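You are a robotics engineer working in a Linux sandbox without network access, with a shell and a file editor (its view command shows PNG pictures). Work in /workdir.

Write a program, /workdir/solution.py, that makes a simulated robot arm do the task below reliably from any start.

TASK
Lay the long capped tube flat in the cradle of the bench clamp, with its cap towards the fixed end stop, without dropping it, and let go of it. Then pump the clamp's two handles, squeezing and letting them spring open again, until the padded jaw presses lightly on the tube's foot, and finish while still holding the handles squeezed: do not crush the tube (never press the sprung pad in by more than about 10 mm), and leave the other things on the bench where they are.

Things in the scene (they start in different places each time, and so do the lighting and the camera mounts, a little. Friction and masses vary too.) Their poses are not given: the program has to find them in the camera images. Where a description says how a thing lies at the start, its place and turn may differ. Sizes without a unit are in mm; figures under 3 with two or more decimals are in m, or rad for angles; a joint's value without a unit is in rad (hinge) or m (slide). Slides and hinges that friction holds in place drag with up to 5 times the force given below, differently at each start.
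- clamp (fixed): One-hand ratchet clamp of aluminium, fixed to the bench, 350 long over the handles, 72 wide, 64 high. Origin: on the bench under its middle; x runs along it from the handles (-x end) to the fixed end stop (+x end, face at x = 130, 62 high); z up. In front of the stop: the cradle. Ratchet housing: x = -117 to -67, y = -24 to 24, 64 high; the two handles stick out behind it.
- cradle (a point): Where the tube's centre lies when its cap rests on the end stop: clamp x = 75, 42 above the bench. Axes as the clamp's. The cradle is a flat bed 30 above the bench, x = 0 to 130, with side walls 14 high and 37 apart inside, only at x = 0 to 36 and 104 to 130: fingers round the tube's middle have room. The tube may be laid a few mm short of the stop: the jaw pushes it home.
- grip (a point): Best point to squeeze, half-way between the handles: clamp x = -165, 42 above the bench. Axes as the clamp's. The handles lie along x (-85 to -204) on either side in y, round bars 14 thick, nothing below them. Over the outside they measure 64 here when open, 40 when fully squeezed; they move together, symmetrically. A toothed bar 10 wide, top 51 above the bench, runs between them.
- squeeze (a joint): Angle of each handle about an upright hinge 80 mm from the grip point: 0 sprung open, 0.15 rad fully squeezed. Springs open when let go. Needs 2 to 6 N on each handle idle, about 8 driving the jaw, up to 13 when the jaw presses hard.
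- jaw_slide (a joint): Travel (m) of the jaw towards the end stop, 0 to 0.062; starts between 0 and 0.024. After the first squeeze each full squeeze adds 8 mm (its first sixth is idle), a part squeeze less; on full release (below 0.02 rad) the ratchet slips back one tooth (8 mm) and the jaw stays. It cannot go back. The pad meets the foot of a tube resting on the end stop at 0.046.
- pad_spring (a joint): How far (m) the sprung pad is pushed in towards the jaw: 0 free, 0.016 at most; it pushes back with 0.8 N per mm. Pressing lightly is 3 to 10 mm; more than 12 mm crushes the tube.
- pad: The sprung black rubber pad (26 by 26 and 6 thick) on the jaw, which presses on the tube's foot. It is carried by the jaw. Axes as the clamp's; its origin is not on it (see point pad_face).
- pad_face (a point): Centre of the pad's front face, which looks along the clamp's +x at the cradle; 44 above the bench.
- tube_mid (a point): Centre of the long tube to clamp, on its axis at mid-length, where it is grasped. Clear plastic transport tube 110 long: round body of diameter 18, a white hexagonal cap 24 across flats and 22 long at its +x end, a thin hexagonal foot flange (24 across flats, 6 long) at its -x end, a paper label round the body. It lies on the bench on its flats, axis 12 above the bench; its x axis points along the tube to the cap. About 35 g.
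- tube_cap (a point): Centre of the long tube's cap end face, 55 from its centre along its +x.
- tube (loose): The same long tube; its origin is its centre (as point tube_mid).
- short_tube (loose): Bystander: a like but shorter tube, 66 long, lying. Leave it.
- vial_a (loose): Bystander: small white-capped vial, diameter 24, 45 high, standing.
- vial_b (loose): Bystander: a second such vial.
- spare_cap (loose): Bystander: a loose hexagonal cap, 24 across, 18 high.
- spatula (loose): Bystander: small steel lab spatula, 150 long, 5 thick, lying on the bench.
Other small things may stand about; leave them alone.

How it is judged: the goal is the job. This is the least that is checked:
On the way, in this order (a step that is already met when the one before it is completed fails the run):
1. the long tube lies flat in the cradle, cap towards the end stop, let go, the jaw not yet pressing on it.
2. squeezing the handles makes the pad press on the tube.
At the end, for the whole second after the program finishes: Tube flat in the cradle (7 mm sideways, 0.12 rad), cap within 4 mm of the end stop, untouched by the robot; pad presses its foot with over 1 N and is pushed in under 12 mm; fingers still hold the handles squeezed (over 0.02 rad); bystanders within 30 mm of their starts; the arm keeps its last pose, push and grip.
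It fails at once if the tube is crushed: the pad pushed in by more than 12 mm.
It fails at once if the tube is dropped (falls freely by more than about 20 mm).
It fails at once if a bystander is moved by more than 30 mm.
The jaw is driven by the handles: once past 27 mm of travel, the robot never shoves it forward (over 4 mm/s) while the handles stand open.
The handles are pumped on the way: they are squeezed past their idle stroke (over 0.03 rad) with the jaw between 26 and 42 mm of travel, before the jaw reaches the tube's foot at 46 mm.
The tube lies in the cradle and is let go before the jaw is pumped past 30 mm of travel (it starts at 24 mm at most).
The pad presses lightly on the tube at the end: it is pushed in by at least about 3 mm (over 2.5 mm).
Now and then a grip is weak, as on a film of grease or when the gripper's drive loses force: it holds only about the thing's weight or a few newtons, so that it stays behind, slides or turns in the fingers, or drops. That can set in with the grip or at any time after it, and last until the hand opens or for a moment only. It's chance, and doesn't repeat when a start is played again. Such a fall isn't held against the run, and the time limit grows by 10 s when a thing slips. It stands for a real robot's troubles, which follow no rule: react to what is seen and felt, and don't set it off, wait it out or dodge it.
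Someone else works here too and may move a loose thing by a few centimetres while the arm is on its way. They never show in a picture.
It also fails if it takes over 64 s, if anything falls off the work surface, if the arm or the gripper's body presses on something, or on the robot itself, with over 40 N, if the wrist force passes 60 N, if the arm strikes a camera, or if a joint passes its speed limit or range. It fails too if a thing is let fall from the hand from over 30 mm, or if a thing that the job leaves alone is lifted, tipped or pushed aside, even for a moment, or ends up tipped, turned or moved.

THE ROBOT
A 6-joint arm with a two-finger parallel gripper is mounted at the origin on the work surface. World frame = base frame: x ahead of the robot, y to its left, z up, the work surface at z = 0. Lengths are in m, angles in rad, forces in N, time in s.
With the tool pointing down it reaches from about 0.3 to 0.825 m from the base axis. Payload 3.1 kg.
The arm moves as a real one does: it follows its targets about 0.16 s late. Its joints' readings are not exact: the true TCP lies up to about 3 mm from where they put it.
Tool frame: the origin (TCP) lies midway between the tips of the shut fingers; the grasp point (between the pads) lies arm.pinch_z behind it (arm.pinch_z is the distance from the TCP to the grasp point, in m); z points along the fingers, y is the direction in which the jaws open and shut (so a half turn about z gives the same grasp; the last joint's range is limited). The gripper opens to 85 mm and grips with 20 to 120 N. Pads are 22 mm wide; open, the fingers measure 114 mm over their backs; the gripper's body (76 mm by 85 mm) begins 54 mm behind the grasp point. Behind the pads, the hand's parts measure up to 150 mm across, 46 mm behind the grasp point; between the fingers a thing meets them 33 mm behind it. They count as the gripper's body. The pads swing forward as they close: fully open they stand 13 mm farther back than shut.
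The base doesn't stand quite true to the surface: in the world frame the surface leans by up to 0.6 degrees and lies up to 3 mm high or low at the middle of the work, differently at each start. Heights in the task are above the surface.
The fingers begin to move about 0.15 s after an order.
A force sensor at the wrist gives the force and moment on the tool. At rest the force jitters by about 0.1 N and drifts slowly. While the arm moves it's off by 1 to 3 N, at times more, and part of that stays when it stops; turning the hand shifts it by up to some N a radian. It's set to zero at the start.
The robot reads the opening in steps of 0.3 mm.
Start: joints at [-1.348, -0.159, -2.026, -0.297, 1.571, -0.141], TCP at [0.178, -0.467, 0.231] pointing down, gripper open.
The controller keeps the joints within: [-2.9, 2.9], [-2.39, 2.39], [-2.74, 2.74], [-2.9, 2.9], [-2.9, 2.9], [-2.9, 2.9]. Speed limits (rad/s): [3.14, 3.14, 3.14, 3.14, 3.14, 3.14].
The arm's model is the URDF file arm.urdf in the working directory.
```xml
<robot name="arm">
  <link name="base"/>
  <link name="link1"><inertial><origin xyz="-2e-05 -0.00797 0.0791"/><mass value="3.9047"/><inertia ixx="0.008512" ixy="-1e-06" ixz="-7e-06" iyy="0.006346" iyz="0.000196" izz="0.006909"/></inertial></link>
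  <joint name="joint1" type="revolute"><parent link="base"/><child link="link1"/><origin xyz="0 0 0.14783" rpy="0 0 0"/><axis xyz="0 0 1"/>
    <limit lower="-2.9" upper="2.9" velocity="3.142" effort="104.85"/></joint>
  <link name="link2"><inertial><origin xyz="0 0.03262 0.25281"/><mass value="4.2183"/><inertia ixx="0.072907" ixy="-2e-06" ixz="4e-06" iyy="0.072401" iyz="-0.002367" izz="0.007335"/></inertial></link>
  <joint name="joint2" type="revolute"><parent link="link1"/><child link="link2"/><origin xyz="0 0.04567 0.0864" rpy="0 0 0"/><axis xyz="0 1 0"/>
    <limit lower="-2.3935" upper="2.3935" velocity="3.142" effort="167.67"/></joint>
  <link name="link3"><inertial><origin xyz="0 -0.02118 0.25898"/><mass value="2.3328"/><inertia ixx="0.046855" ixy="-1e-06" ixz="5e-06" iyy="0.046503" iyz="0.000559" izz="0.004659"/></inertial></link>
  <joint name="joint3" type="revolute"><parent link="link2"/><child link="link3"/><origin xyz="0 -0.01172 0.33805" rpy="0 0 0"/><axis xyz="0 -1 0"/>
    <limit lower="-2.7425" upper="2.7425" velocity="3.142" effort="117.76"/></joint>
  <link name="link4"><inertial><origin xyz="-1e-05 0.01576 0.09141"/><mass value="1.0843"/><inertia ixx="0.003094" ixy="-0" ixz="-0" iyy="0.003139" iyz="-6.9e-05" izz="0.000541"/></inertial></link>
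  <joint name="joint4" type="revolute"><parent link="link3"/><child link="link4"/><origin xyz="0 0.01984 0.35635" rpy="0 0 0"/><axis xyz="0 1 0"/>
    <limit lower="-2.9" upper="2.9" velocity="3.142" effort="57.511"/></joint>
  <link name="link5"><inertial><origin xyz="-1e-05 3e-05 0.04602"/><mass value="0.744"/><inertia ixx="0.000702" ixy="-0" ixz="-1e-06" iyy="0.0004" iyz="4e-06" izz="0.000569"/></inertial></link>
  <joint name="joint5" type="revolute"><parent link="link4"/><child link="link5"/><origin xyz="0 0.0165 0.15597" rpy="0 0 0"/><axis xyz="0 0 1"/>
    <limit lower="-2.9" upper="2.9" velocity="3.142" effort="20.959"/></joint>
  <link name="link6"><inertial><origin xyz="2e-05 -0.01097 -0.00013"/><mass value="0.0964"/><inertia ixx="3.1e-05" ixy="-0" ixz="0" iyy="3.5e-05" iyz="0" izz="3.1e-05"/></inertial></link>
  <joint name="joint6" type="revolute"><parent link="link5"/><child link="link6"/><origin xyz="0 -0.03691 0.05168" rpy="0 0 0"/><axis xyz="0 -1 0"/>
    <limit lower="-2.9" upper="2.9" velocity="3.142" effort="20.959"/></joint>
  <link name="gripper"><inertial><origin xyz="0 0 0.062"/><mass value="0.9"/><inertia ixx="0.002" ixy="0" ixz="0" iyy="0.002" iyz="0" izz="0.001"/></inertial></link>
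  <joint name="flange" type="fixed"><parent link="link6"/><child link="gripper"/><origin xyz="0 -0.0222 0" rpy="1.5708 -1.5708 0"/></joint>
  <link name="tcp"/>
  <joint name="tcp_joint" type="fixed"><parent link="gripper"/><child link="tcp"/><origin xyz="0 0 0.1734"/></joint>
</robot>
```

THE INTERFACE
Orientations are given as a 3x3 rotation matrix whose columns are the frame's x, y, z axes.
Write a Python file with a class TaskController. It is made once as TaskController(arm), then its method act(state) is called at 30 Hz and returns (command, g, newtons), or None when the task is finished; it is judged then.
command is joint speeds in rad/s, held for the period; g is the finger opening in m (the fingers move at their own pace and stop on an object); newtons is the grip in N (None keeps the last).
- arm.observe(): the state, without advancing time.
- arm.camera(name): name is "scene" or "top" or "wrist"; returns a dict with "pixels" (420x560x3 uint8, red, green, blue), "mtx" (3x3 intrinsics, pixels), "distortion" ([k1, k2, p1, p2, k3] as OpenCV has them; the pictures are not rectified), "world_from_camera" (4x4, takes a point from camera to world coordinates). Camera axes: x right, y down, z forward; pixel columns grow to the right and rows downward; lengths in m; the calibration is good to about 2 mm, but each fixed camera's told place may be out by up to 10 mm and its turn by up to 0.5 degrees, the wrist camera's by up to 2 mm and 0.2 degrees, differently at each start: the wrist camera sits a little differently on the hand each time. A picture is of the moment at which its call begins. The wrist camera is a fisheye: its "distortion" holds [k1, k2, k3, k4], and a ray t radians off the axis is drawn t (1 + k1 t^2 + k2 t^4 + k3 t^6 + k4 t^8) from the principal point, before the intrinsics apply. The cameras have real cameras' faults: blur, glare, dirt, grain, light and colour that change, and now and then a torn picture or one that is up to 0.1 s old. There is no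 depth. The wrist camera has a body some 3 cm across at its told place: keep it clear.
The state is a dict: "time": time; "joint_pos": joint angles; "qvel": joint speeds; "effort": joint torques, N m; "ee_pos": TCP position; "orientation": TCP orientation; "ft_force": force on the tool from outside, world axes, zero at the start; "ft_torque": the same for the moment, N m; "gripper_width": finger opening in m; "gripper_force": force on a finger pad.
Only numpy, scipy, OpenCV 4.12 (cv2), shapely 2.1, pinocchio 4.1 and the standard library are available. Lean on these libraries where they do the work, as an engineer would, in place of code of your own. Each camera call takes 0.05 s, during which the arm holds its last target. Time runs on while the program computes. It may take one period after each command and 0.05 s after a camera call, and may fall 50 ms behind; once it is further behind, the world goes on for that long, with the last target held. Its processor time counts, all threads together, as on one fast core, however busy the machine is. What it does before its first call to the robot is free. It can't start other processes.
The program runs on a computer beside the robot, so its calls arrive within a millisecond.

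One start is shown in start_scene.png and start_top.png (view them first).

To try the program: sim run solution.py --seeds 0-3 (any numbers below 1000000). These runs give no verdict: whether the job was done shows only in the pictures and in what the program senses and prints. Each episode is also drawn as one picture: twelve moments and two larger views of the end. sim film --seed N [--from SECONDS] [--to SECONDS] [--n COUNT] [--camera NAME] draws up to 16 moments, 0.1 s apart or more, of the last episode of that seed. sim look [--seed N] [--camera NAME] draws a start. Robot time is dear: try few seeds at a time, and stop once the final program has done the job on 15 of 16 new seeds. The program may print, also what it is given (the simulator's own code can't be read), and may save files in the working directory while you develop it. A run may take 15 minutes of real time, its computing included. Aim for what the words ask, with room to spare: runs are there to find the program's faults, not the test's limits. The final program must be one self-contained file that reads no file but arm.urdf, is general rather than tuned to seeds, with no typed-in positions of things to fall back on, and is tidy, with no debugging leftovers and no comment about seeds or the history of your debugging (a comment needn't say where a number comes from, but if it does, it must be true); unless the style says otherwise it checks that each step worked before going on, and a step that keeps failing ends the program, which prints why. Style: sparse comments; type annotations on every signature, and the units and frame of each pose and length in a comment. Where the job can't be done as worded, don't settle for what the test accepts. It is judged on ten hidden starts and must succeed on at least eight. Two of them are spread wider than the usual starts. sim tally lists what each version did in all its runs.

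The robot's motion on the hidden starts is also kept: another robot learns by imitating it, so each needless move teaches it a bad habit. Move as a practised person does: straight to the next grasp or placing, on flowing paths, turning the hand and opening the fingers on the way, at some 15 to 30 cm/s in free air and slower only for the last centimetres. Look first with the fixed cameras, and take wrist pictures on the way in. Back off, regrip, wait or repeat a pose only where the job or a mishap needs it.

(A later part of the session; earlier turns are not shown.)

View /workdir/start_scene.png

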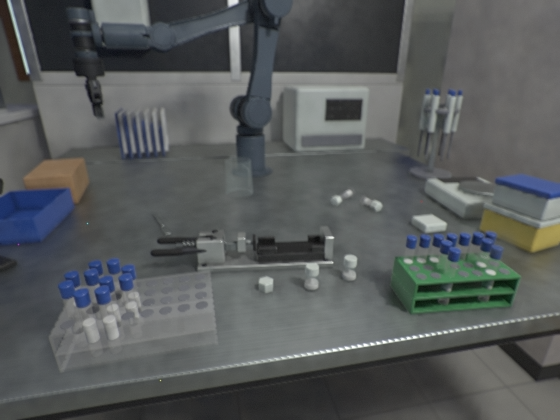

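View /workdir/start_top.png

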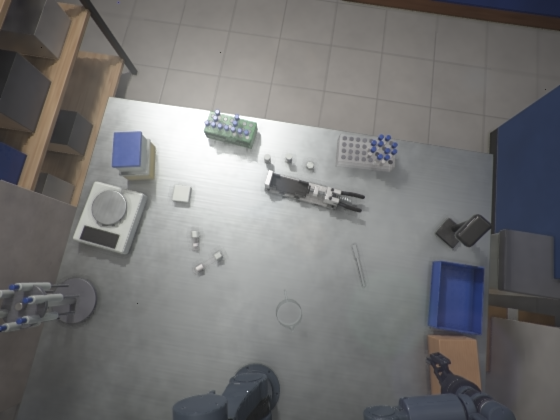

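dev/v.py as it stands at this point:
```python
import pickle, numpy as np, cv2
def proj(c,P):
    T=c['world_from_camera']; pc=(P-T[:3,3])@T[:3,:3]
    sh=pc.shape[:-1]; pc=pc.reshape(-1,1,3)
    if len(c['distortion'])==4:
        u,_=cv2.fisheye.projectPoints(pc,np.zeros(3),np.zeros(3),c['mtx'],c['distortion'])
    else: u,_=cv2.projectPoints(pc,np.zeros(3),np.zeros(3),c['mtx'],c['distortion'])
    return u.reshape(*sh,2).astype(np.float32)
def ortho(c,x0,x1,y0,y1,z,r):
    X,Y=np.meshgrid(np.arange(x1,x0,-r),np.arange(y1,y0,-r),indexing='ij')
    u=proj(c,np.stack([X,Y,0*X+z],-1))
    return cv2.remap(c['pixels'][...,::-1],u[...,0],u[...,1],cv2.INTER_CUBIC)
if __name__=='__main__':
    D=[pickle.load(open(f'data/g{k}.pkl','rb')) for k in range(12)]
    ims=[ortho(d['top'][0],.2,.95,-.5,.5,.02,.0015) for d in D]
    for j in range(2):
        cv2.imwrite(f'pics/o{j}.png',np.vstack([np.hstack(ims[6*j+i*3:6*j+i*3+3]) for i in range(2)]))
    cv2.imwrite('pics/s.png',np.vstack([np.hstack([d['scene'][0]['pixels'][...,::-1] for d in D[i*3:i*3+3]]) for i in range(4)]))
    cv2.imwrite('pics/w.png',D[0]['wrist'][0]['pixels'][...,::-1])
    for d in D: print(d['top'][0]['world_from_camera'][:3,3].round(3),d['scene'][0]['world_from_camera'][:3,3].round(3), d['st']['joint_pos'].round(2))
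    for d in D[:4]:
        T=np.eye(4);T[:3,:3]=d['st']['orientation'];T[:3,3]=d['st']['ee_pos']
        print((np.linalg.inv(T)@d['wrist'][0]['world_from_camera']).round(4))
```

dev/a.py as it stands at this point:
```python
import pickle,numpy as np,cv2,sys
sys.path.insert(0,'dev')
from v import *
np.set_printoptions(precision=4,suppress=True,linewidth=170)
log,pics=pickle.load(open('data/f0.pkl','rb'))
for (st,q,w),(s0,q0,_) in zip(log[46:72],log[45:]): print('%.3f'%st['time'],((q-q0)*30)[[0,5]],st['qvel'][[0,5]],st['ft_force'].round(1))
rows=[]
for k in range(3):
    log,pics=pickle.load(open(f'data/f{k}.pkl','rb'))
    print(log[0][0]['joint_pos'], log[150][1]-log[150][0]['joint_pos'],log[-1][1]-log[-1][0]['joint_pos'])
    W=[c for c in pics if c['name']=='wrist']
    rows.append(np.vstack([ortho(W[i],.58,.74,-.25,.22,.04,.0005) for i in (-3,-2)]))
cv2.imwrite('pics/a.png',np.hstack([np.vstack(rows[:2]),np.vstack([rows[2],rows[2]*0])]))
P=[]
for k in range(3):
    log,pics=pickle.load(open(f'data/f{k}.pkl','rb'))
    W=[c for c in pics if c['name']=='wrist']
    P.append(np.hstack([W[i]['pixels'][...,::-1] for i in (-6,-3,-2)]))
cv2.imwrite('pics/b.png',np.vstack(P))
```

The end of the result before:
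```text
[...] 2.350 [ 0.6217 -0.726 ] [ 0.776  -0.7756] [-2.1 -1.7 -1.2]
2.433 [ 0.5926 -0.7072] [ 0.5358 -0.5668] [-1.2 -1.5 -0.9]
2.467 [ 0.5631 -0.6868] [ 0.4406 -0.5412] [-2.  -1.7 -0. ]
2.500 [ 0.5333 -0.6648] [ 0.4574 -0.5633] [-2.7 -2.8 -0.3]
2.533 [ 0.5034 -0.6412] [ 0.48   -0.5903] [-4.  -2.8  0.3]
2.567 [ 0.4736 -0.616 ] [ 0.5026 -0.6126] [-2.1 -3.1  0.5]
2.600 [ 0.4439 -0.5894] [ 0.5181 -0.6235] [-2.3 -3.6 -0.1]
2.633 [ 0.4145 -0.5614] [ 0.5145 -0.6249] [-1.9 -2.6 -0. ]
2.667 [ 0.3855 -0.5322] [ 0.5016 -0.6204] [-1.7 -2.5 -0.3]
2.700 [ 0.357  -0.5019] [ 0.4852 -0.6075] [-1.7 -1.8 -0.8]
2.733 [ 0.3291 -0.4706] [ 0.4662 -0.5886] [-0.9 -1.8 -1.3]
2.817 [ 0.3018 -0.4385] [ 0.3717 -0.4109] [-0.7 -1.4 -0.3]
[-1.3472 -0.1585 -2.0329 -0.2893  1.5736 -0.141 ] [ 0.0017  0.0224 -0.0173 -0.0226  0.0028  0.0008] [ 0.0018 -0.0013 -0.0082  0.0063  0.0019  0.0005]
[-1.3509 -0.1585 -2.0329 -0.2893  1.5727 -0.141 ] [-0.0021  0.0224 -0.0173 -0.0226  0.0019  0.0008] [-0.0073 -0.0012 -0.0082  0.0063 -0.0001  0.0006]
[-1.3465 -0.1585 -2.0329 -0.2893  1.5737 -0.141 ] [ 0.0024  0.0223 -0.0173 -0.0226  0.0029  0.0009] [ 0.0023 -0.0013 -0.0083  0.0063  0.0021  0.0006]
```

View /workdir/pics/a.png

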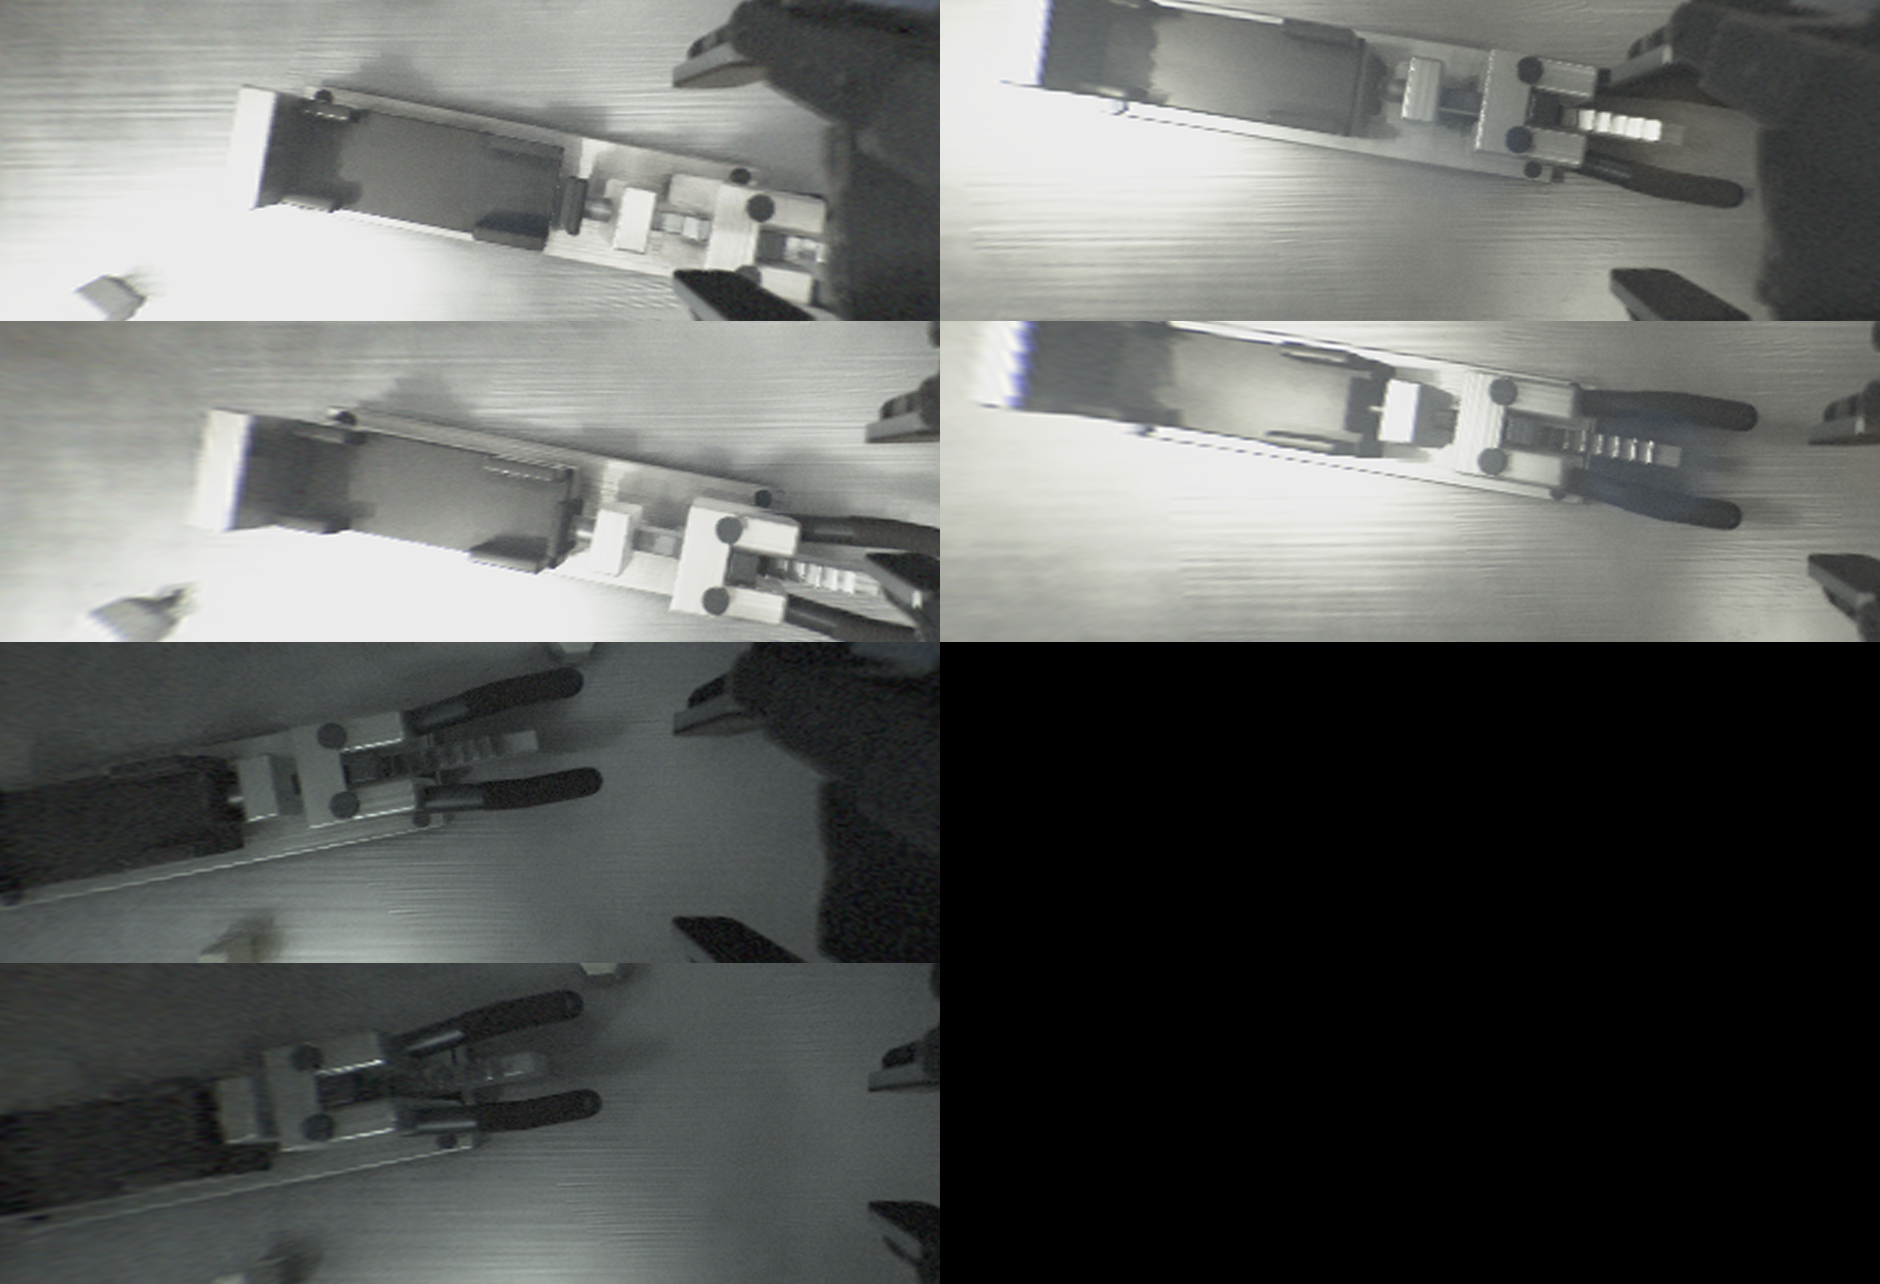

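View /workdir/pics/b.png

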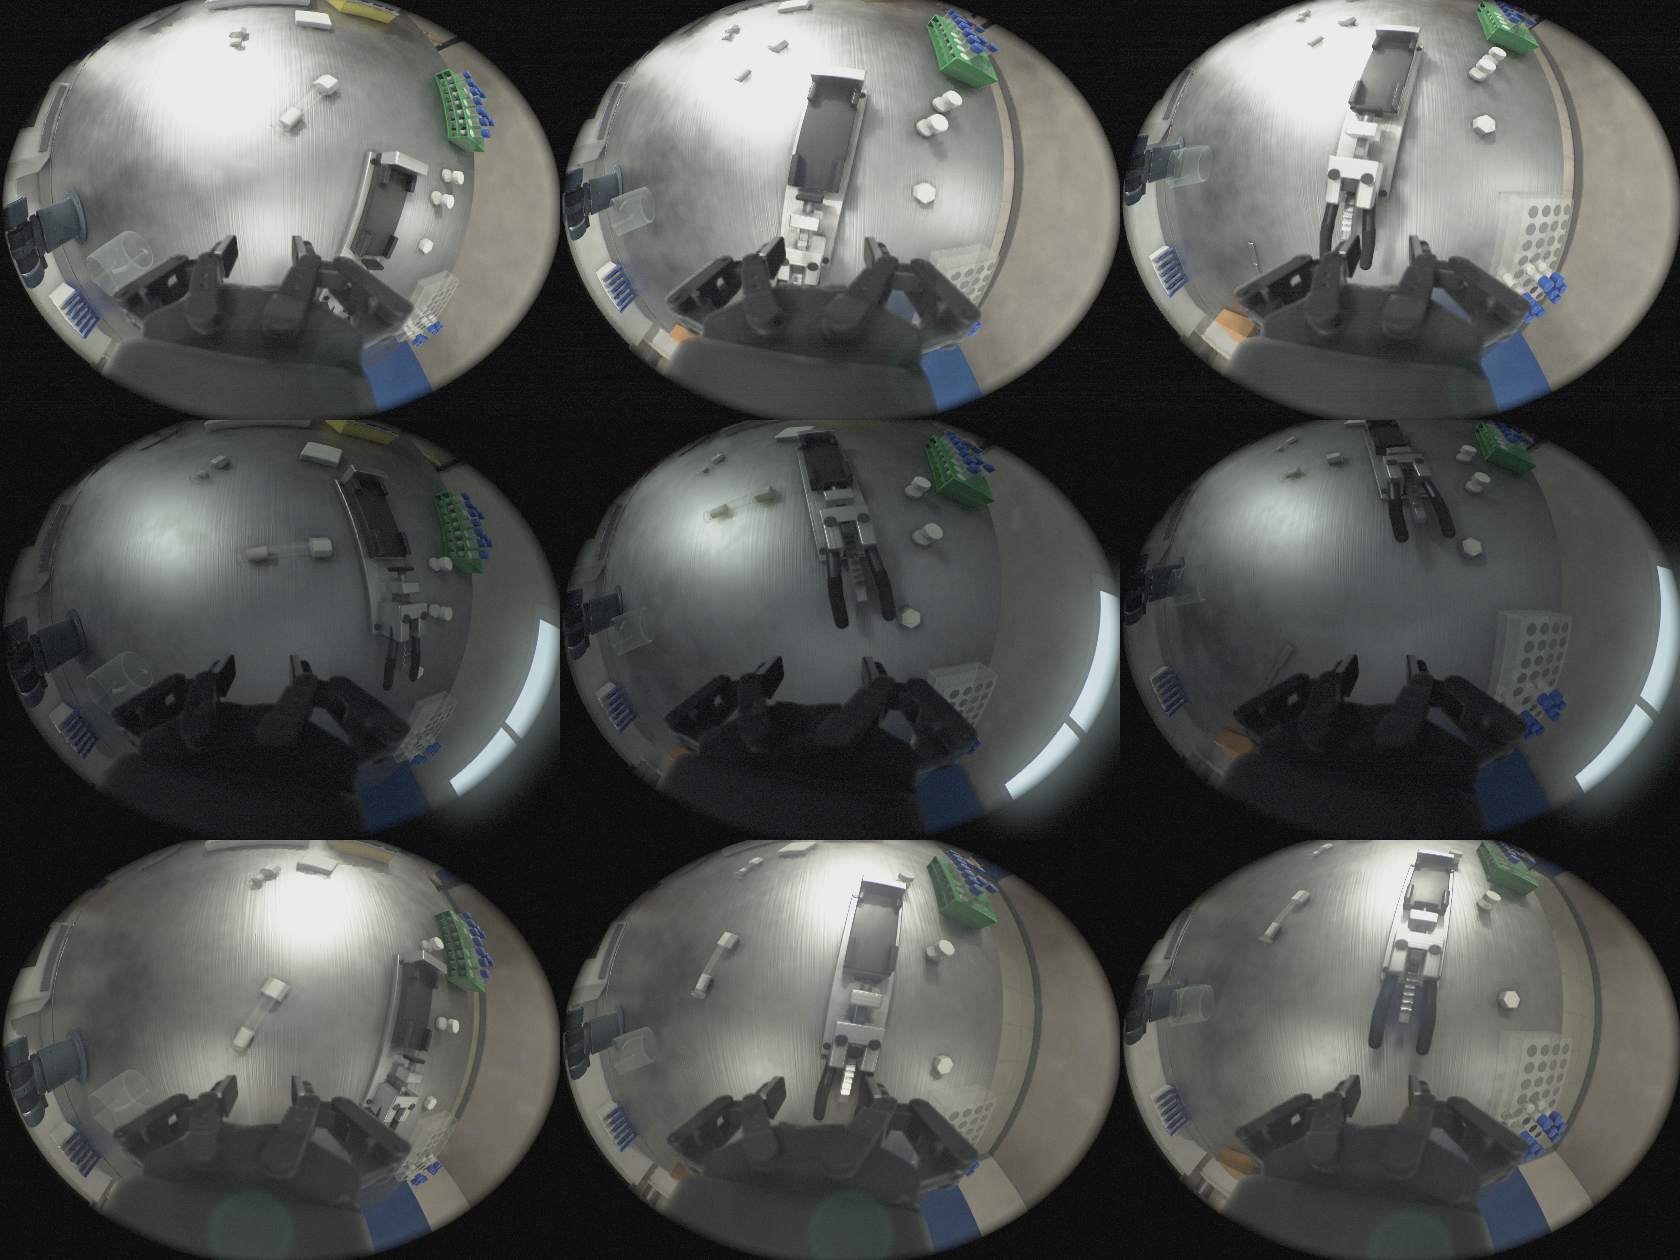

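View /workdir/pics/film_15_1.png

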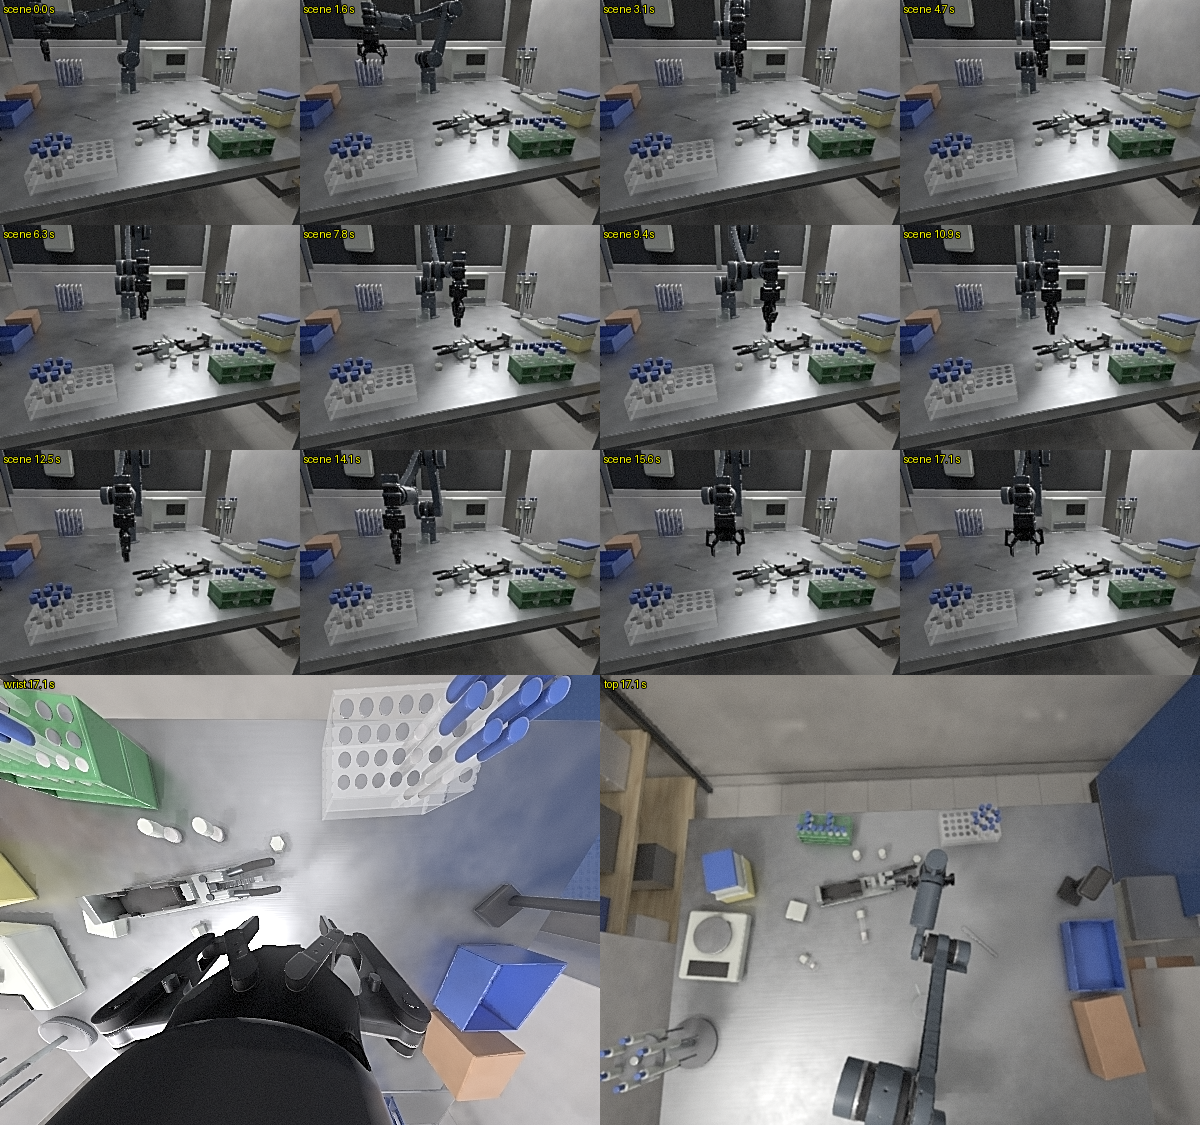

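```bash
cd /workdir; cat >> dev/v.py <<'E'
def local(c,pose,x0,x1,y0,y1,z,r,grid=True):
    X,Y=np.meshgrid(np.arange(x0,x1,r),np.arange(y1,y0,-r))
    cs,sn=np.cos(pose[3]),np.sin(pose[3])
    P=np.stack([pose[0]+(cs*X-sn*Y)/1e3,pose[1]+(sn*X+cs*Y)/1e3,0*X+pose[2]+z/1e3],-1)
    u=proj(c,P); im=cv2.remap(np.ascontiguousarray(c['pixels'][...,::-1]),u[...,0],u[...,1],cv2.INTER_CUBIC)
    im=cv2.normalize(im,None,0,255,cv2.NORM_MINMAX)
    if grid:
        for x in range(int(np.ceil(x0/10))*10,int(x1),10):
            i=int(round((x-x0)/r))
            for y in range(int(np.ceil(y0/10))*10,int(y1),10): cv2.circle(im,(i,int(round((y1-y)/r))),1,(0,0,255) if x and y else (0,255,0),-1)
            if x%20==0: cv2.putText(im,str(x),(i-10,12),0,.4,(255,0,0))
    return im
E
cat > dev/a.py <<'E'
import pickle,numpy as np,cv2,sys
sys.path.insert(0,'dev')
from v import *
log,pics=pickle.load(open('data/f0.pkl','rb')); W=[c for c in pics if c['name']=='wrist']
# pins picked in two views
def ray(c,P): o=c['world_from_camera'][:3,3]; d=P-o; return o,d/np.linalg.norm(d)
def tri(rs):
    A=sum(np.eye(3)-np.outer(d,d) for o,d in rs); return np.linalg.solve(A,sum((np.eye(3)-np.outer(d,d))@o for o,d in rs))
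w=lambda u,v:np.array([.74-v*.0005,.22-u*.0005,.04])
a=tri([ray(W[-3],w(761,207)),ray(W[-2],w(729,529-321))]); b=tri([ray(W[-3],w(747,278)),ray(W[-2],w(715,601-321))])
print(a,b,np.linalg.norm(a-b))
yaw=np.radians(90-10.3); m=(a+b)/2
pose=[m[0]+.085*np.cos(yaw),m[1]+.085*np.sin(yaw),m[2]-.066,yaw]; print(pose)
cv2.imwrite('pics/a.png',np.vstack([local(W[i],pose,-215,160,-48,48,z,.2) for i,z in[(-4,62),(-3,58),(-3,44),(-2,64)]]))
log,pics=pickle.load(open('data/f2.pkl','rb')); W2=[c for c in pics if c['name']=='wrist']
cv2.imwrite('pics/b.png',np.hstack([ortho(W2[-6],.42,.6,0,.18,.012,.0003),ortho(W[-5],.47,.65,.08,.26,.012,.0003),ortho(W[-6],.47,.65,.08,.26,.012,.0003)]))
E
python3 dev/a.py
```

View /workdir/pics/a.png

View /workdir/pics/b.png

```text
[ 0.64044412 -0.14303164  0.06656745] [ 0.6096861  -0.13699559  0.06667879] 0.03134488857933581
[np.float64(0.640263295872181), np.float64(-0.056383389220669225), np.float64(0.0006231202000388375), np.float64(1.3910274138394807)]
Traceback (most recent call last):
  File "/workdir/dev/a.py", line 16, in <module>
    cv2.imwrite('pics/b.png',np.hstack([ortho(W2[-6],.42,.6,0,.18,.012,.0003),ortho(W[-5],.47,.65,.08,.26,.012,.0003),ortho(W[-6],.47,.65,.08,.26,.012,.0003)]))
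                             ~~~~~~~~~^^^^^^^^^^^^^^^^^^^^^^^^^^^^^^^^^^^^^^^^^^^^^^^^^^^^^^^^^^^^^^^^^^^^^^^^^^^^^^^^^^^^^^^^^^^^^^^^^^^^^^^^^^^^^^^^^^^^^^^^^
ValueError: all the input array dimensions except for the concatenation axis must match exactly, but along dimension 0, the array at index 0 has size 600 and the array at index 1 has size 601
```

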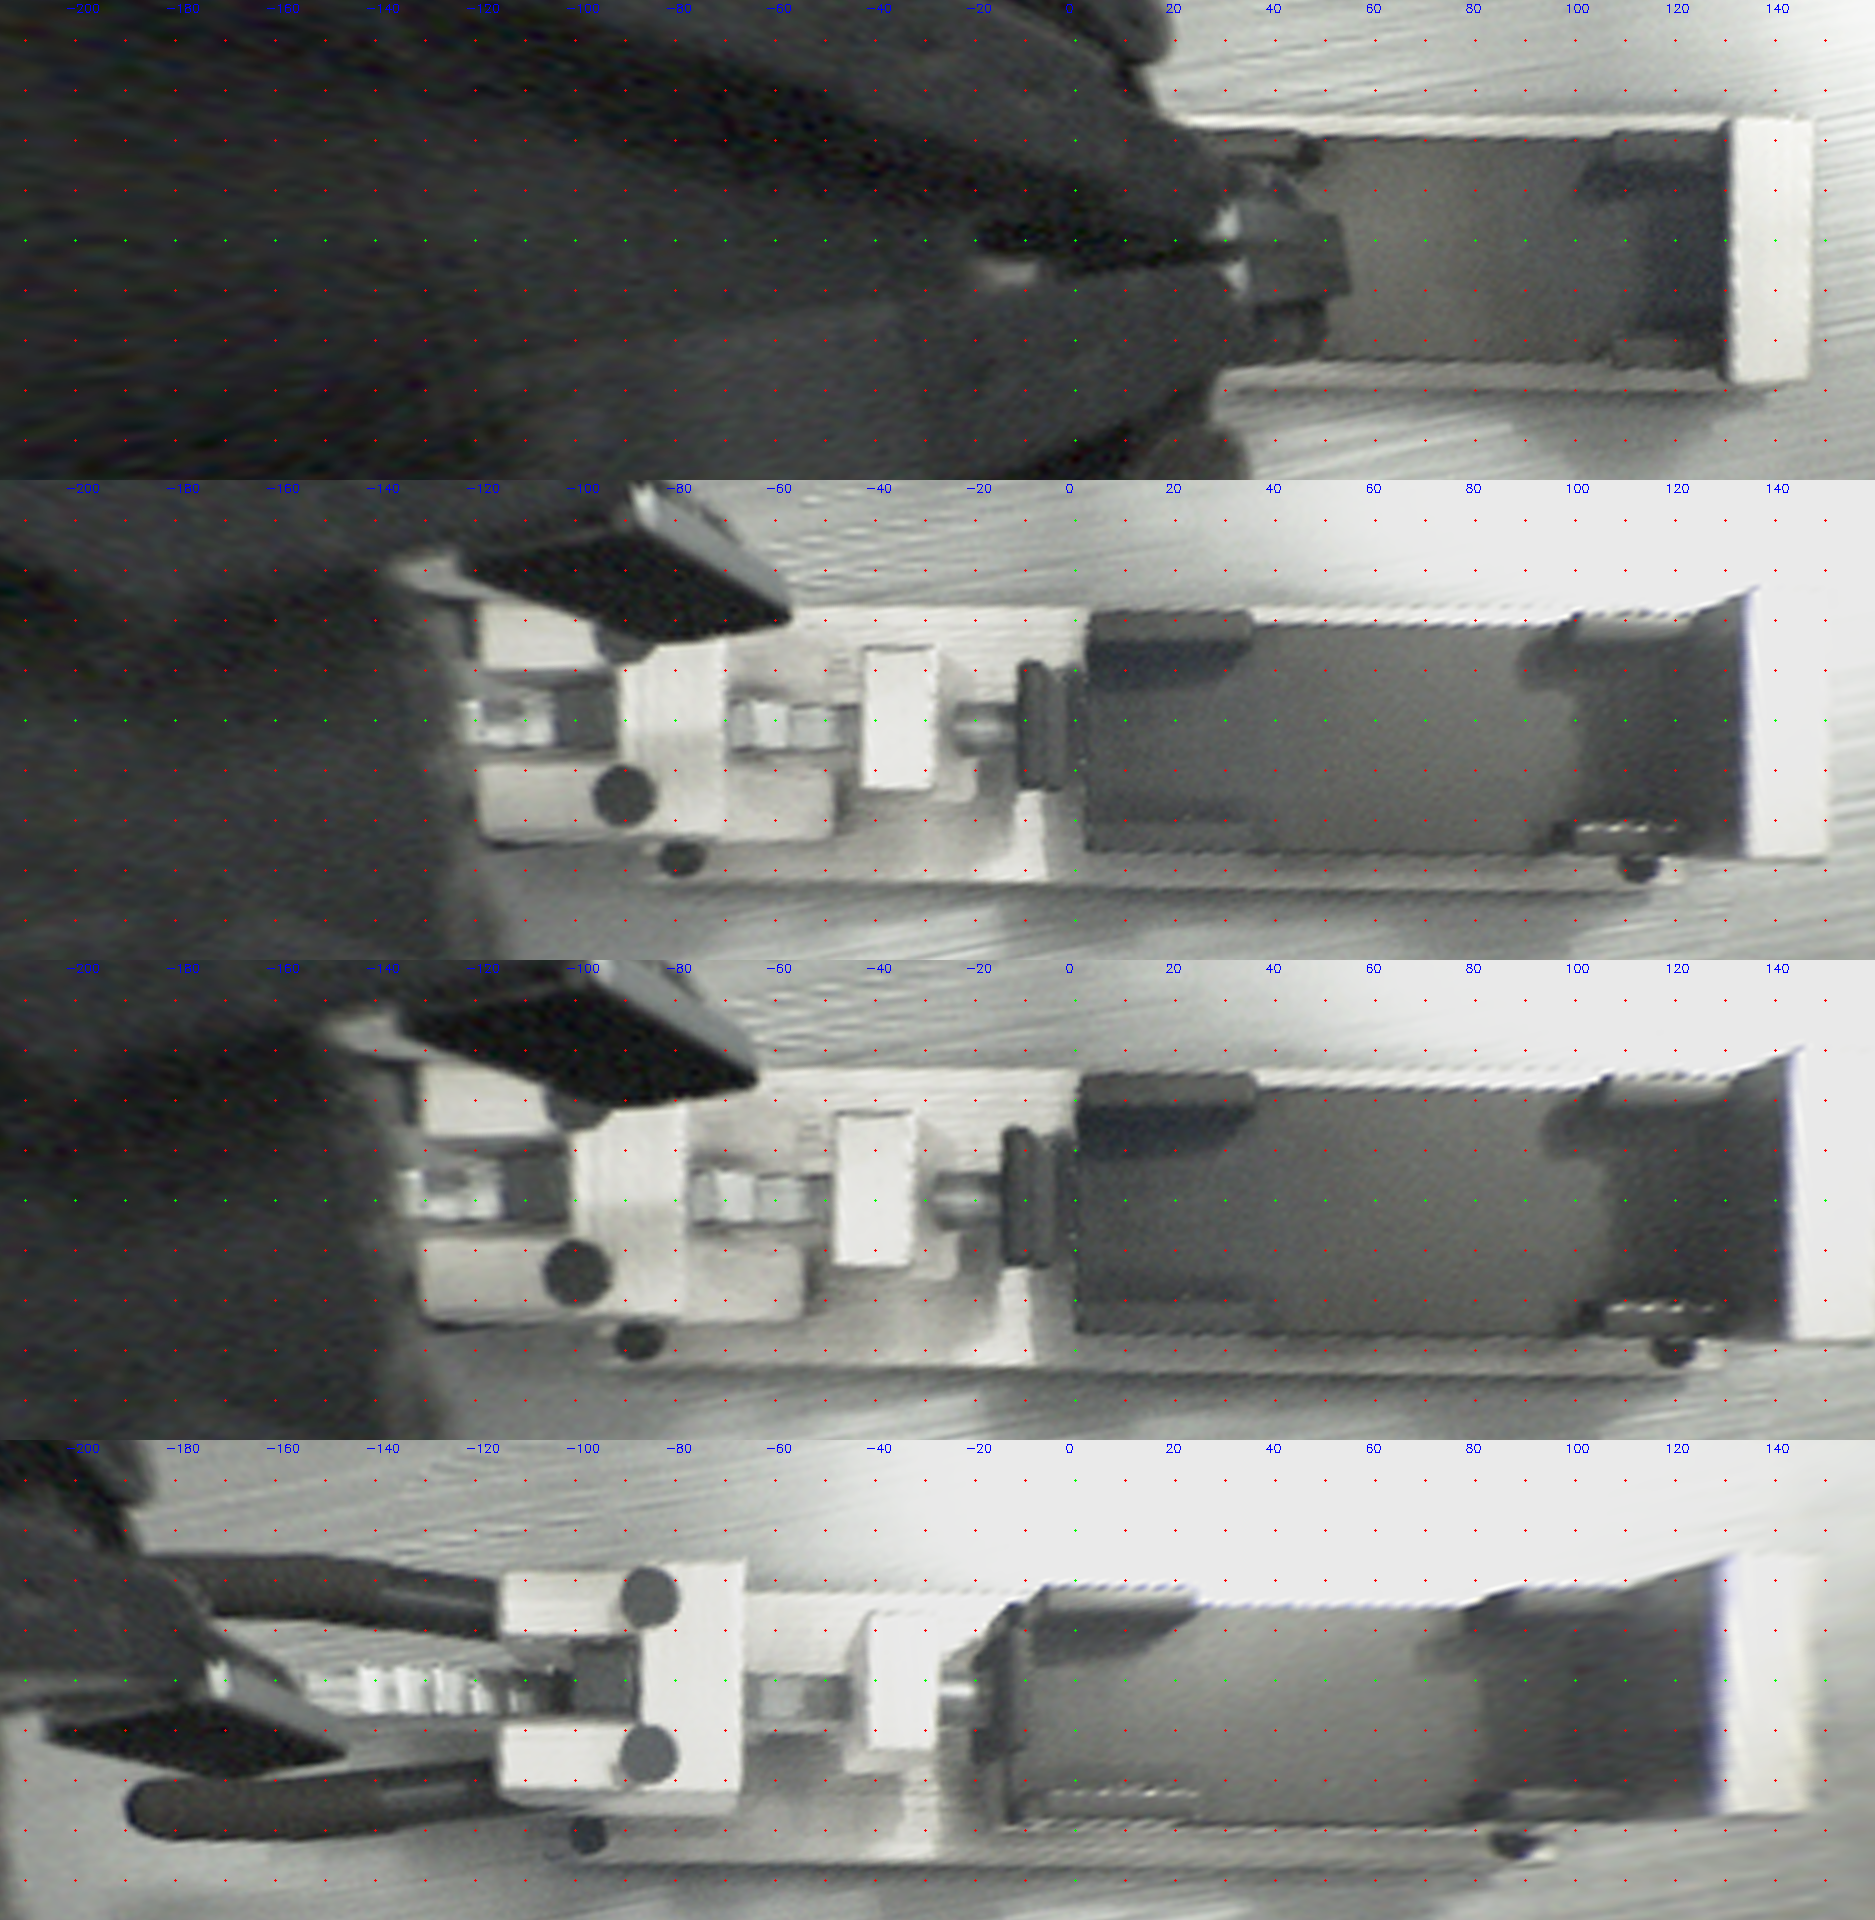

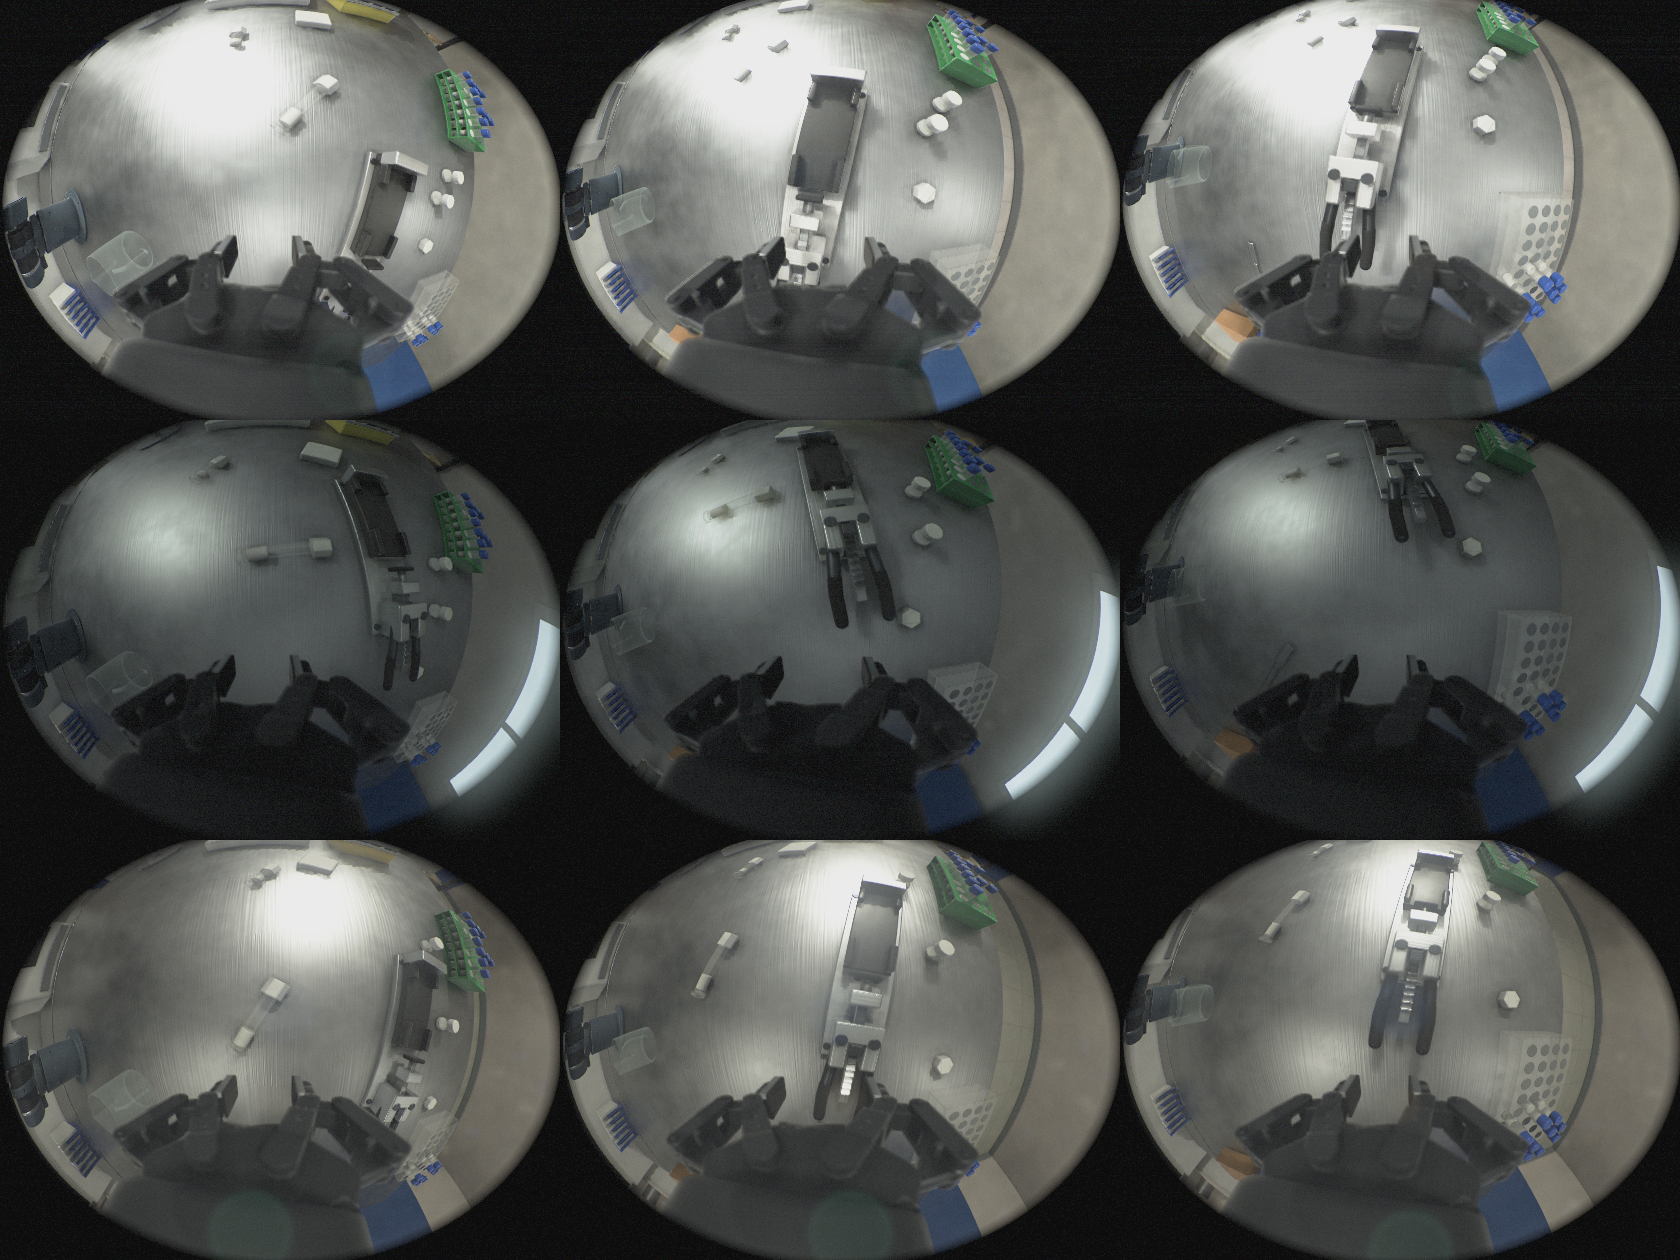

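```bash
cd /workdir; cat > dev/a.py <<'E'
import pickle,numpy as np,cv2,sys
sys.path.insert(0,'dev')
from v import *
L=lambda k:[c for c in pickle.load(open(f'data/f{k}.pkl','rb'))[1] if c['name']=='wrist']
W,W1,W2=L(0),L(1),L(2)
cv2.imwrite('pics/b.png',np.hstack([local(c,[x,y,0,0],-90,90,-90,90,12,.3) for c,x,y in [(W2[-6],.5,.08),(W[-5],.56,.17),(W1[-6],.52,.12)]]))
print(W2[-6]['world_from_camera'][:3,3],W[-5]['world_from_camera'][:3,3])
E
python3 dev/a.py
```

View /workdir/pics/b.png

```text
[0.51680241 0.06349033 0.23680088] [0.66654612 0.16416186 0.23697776]
```

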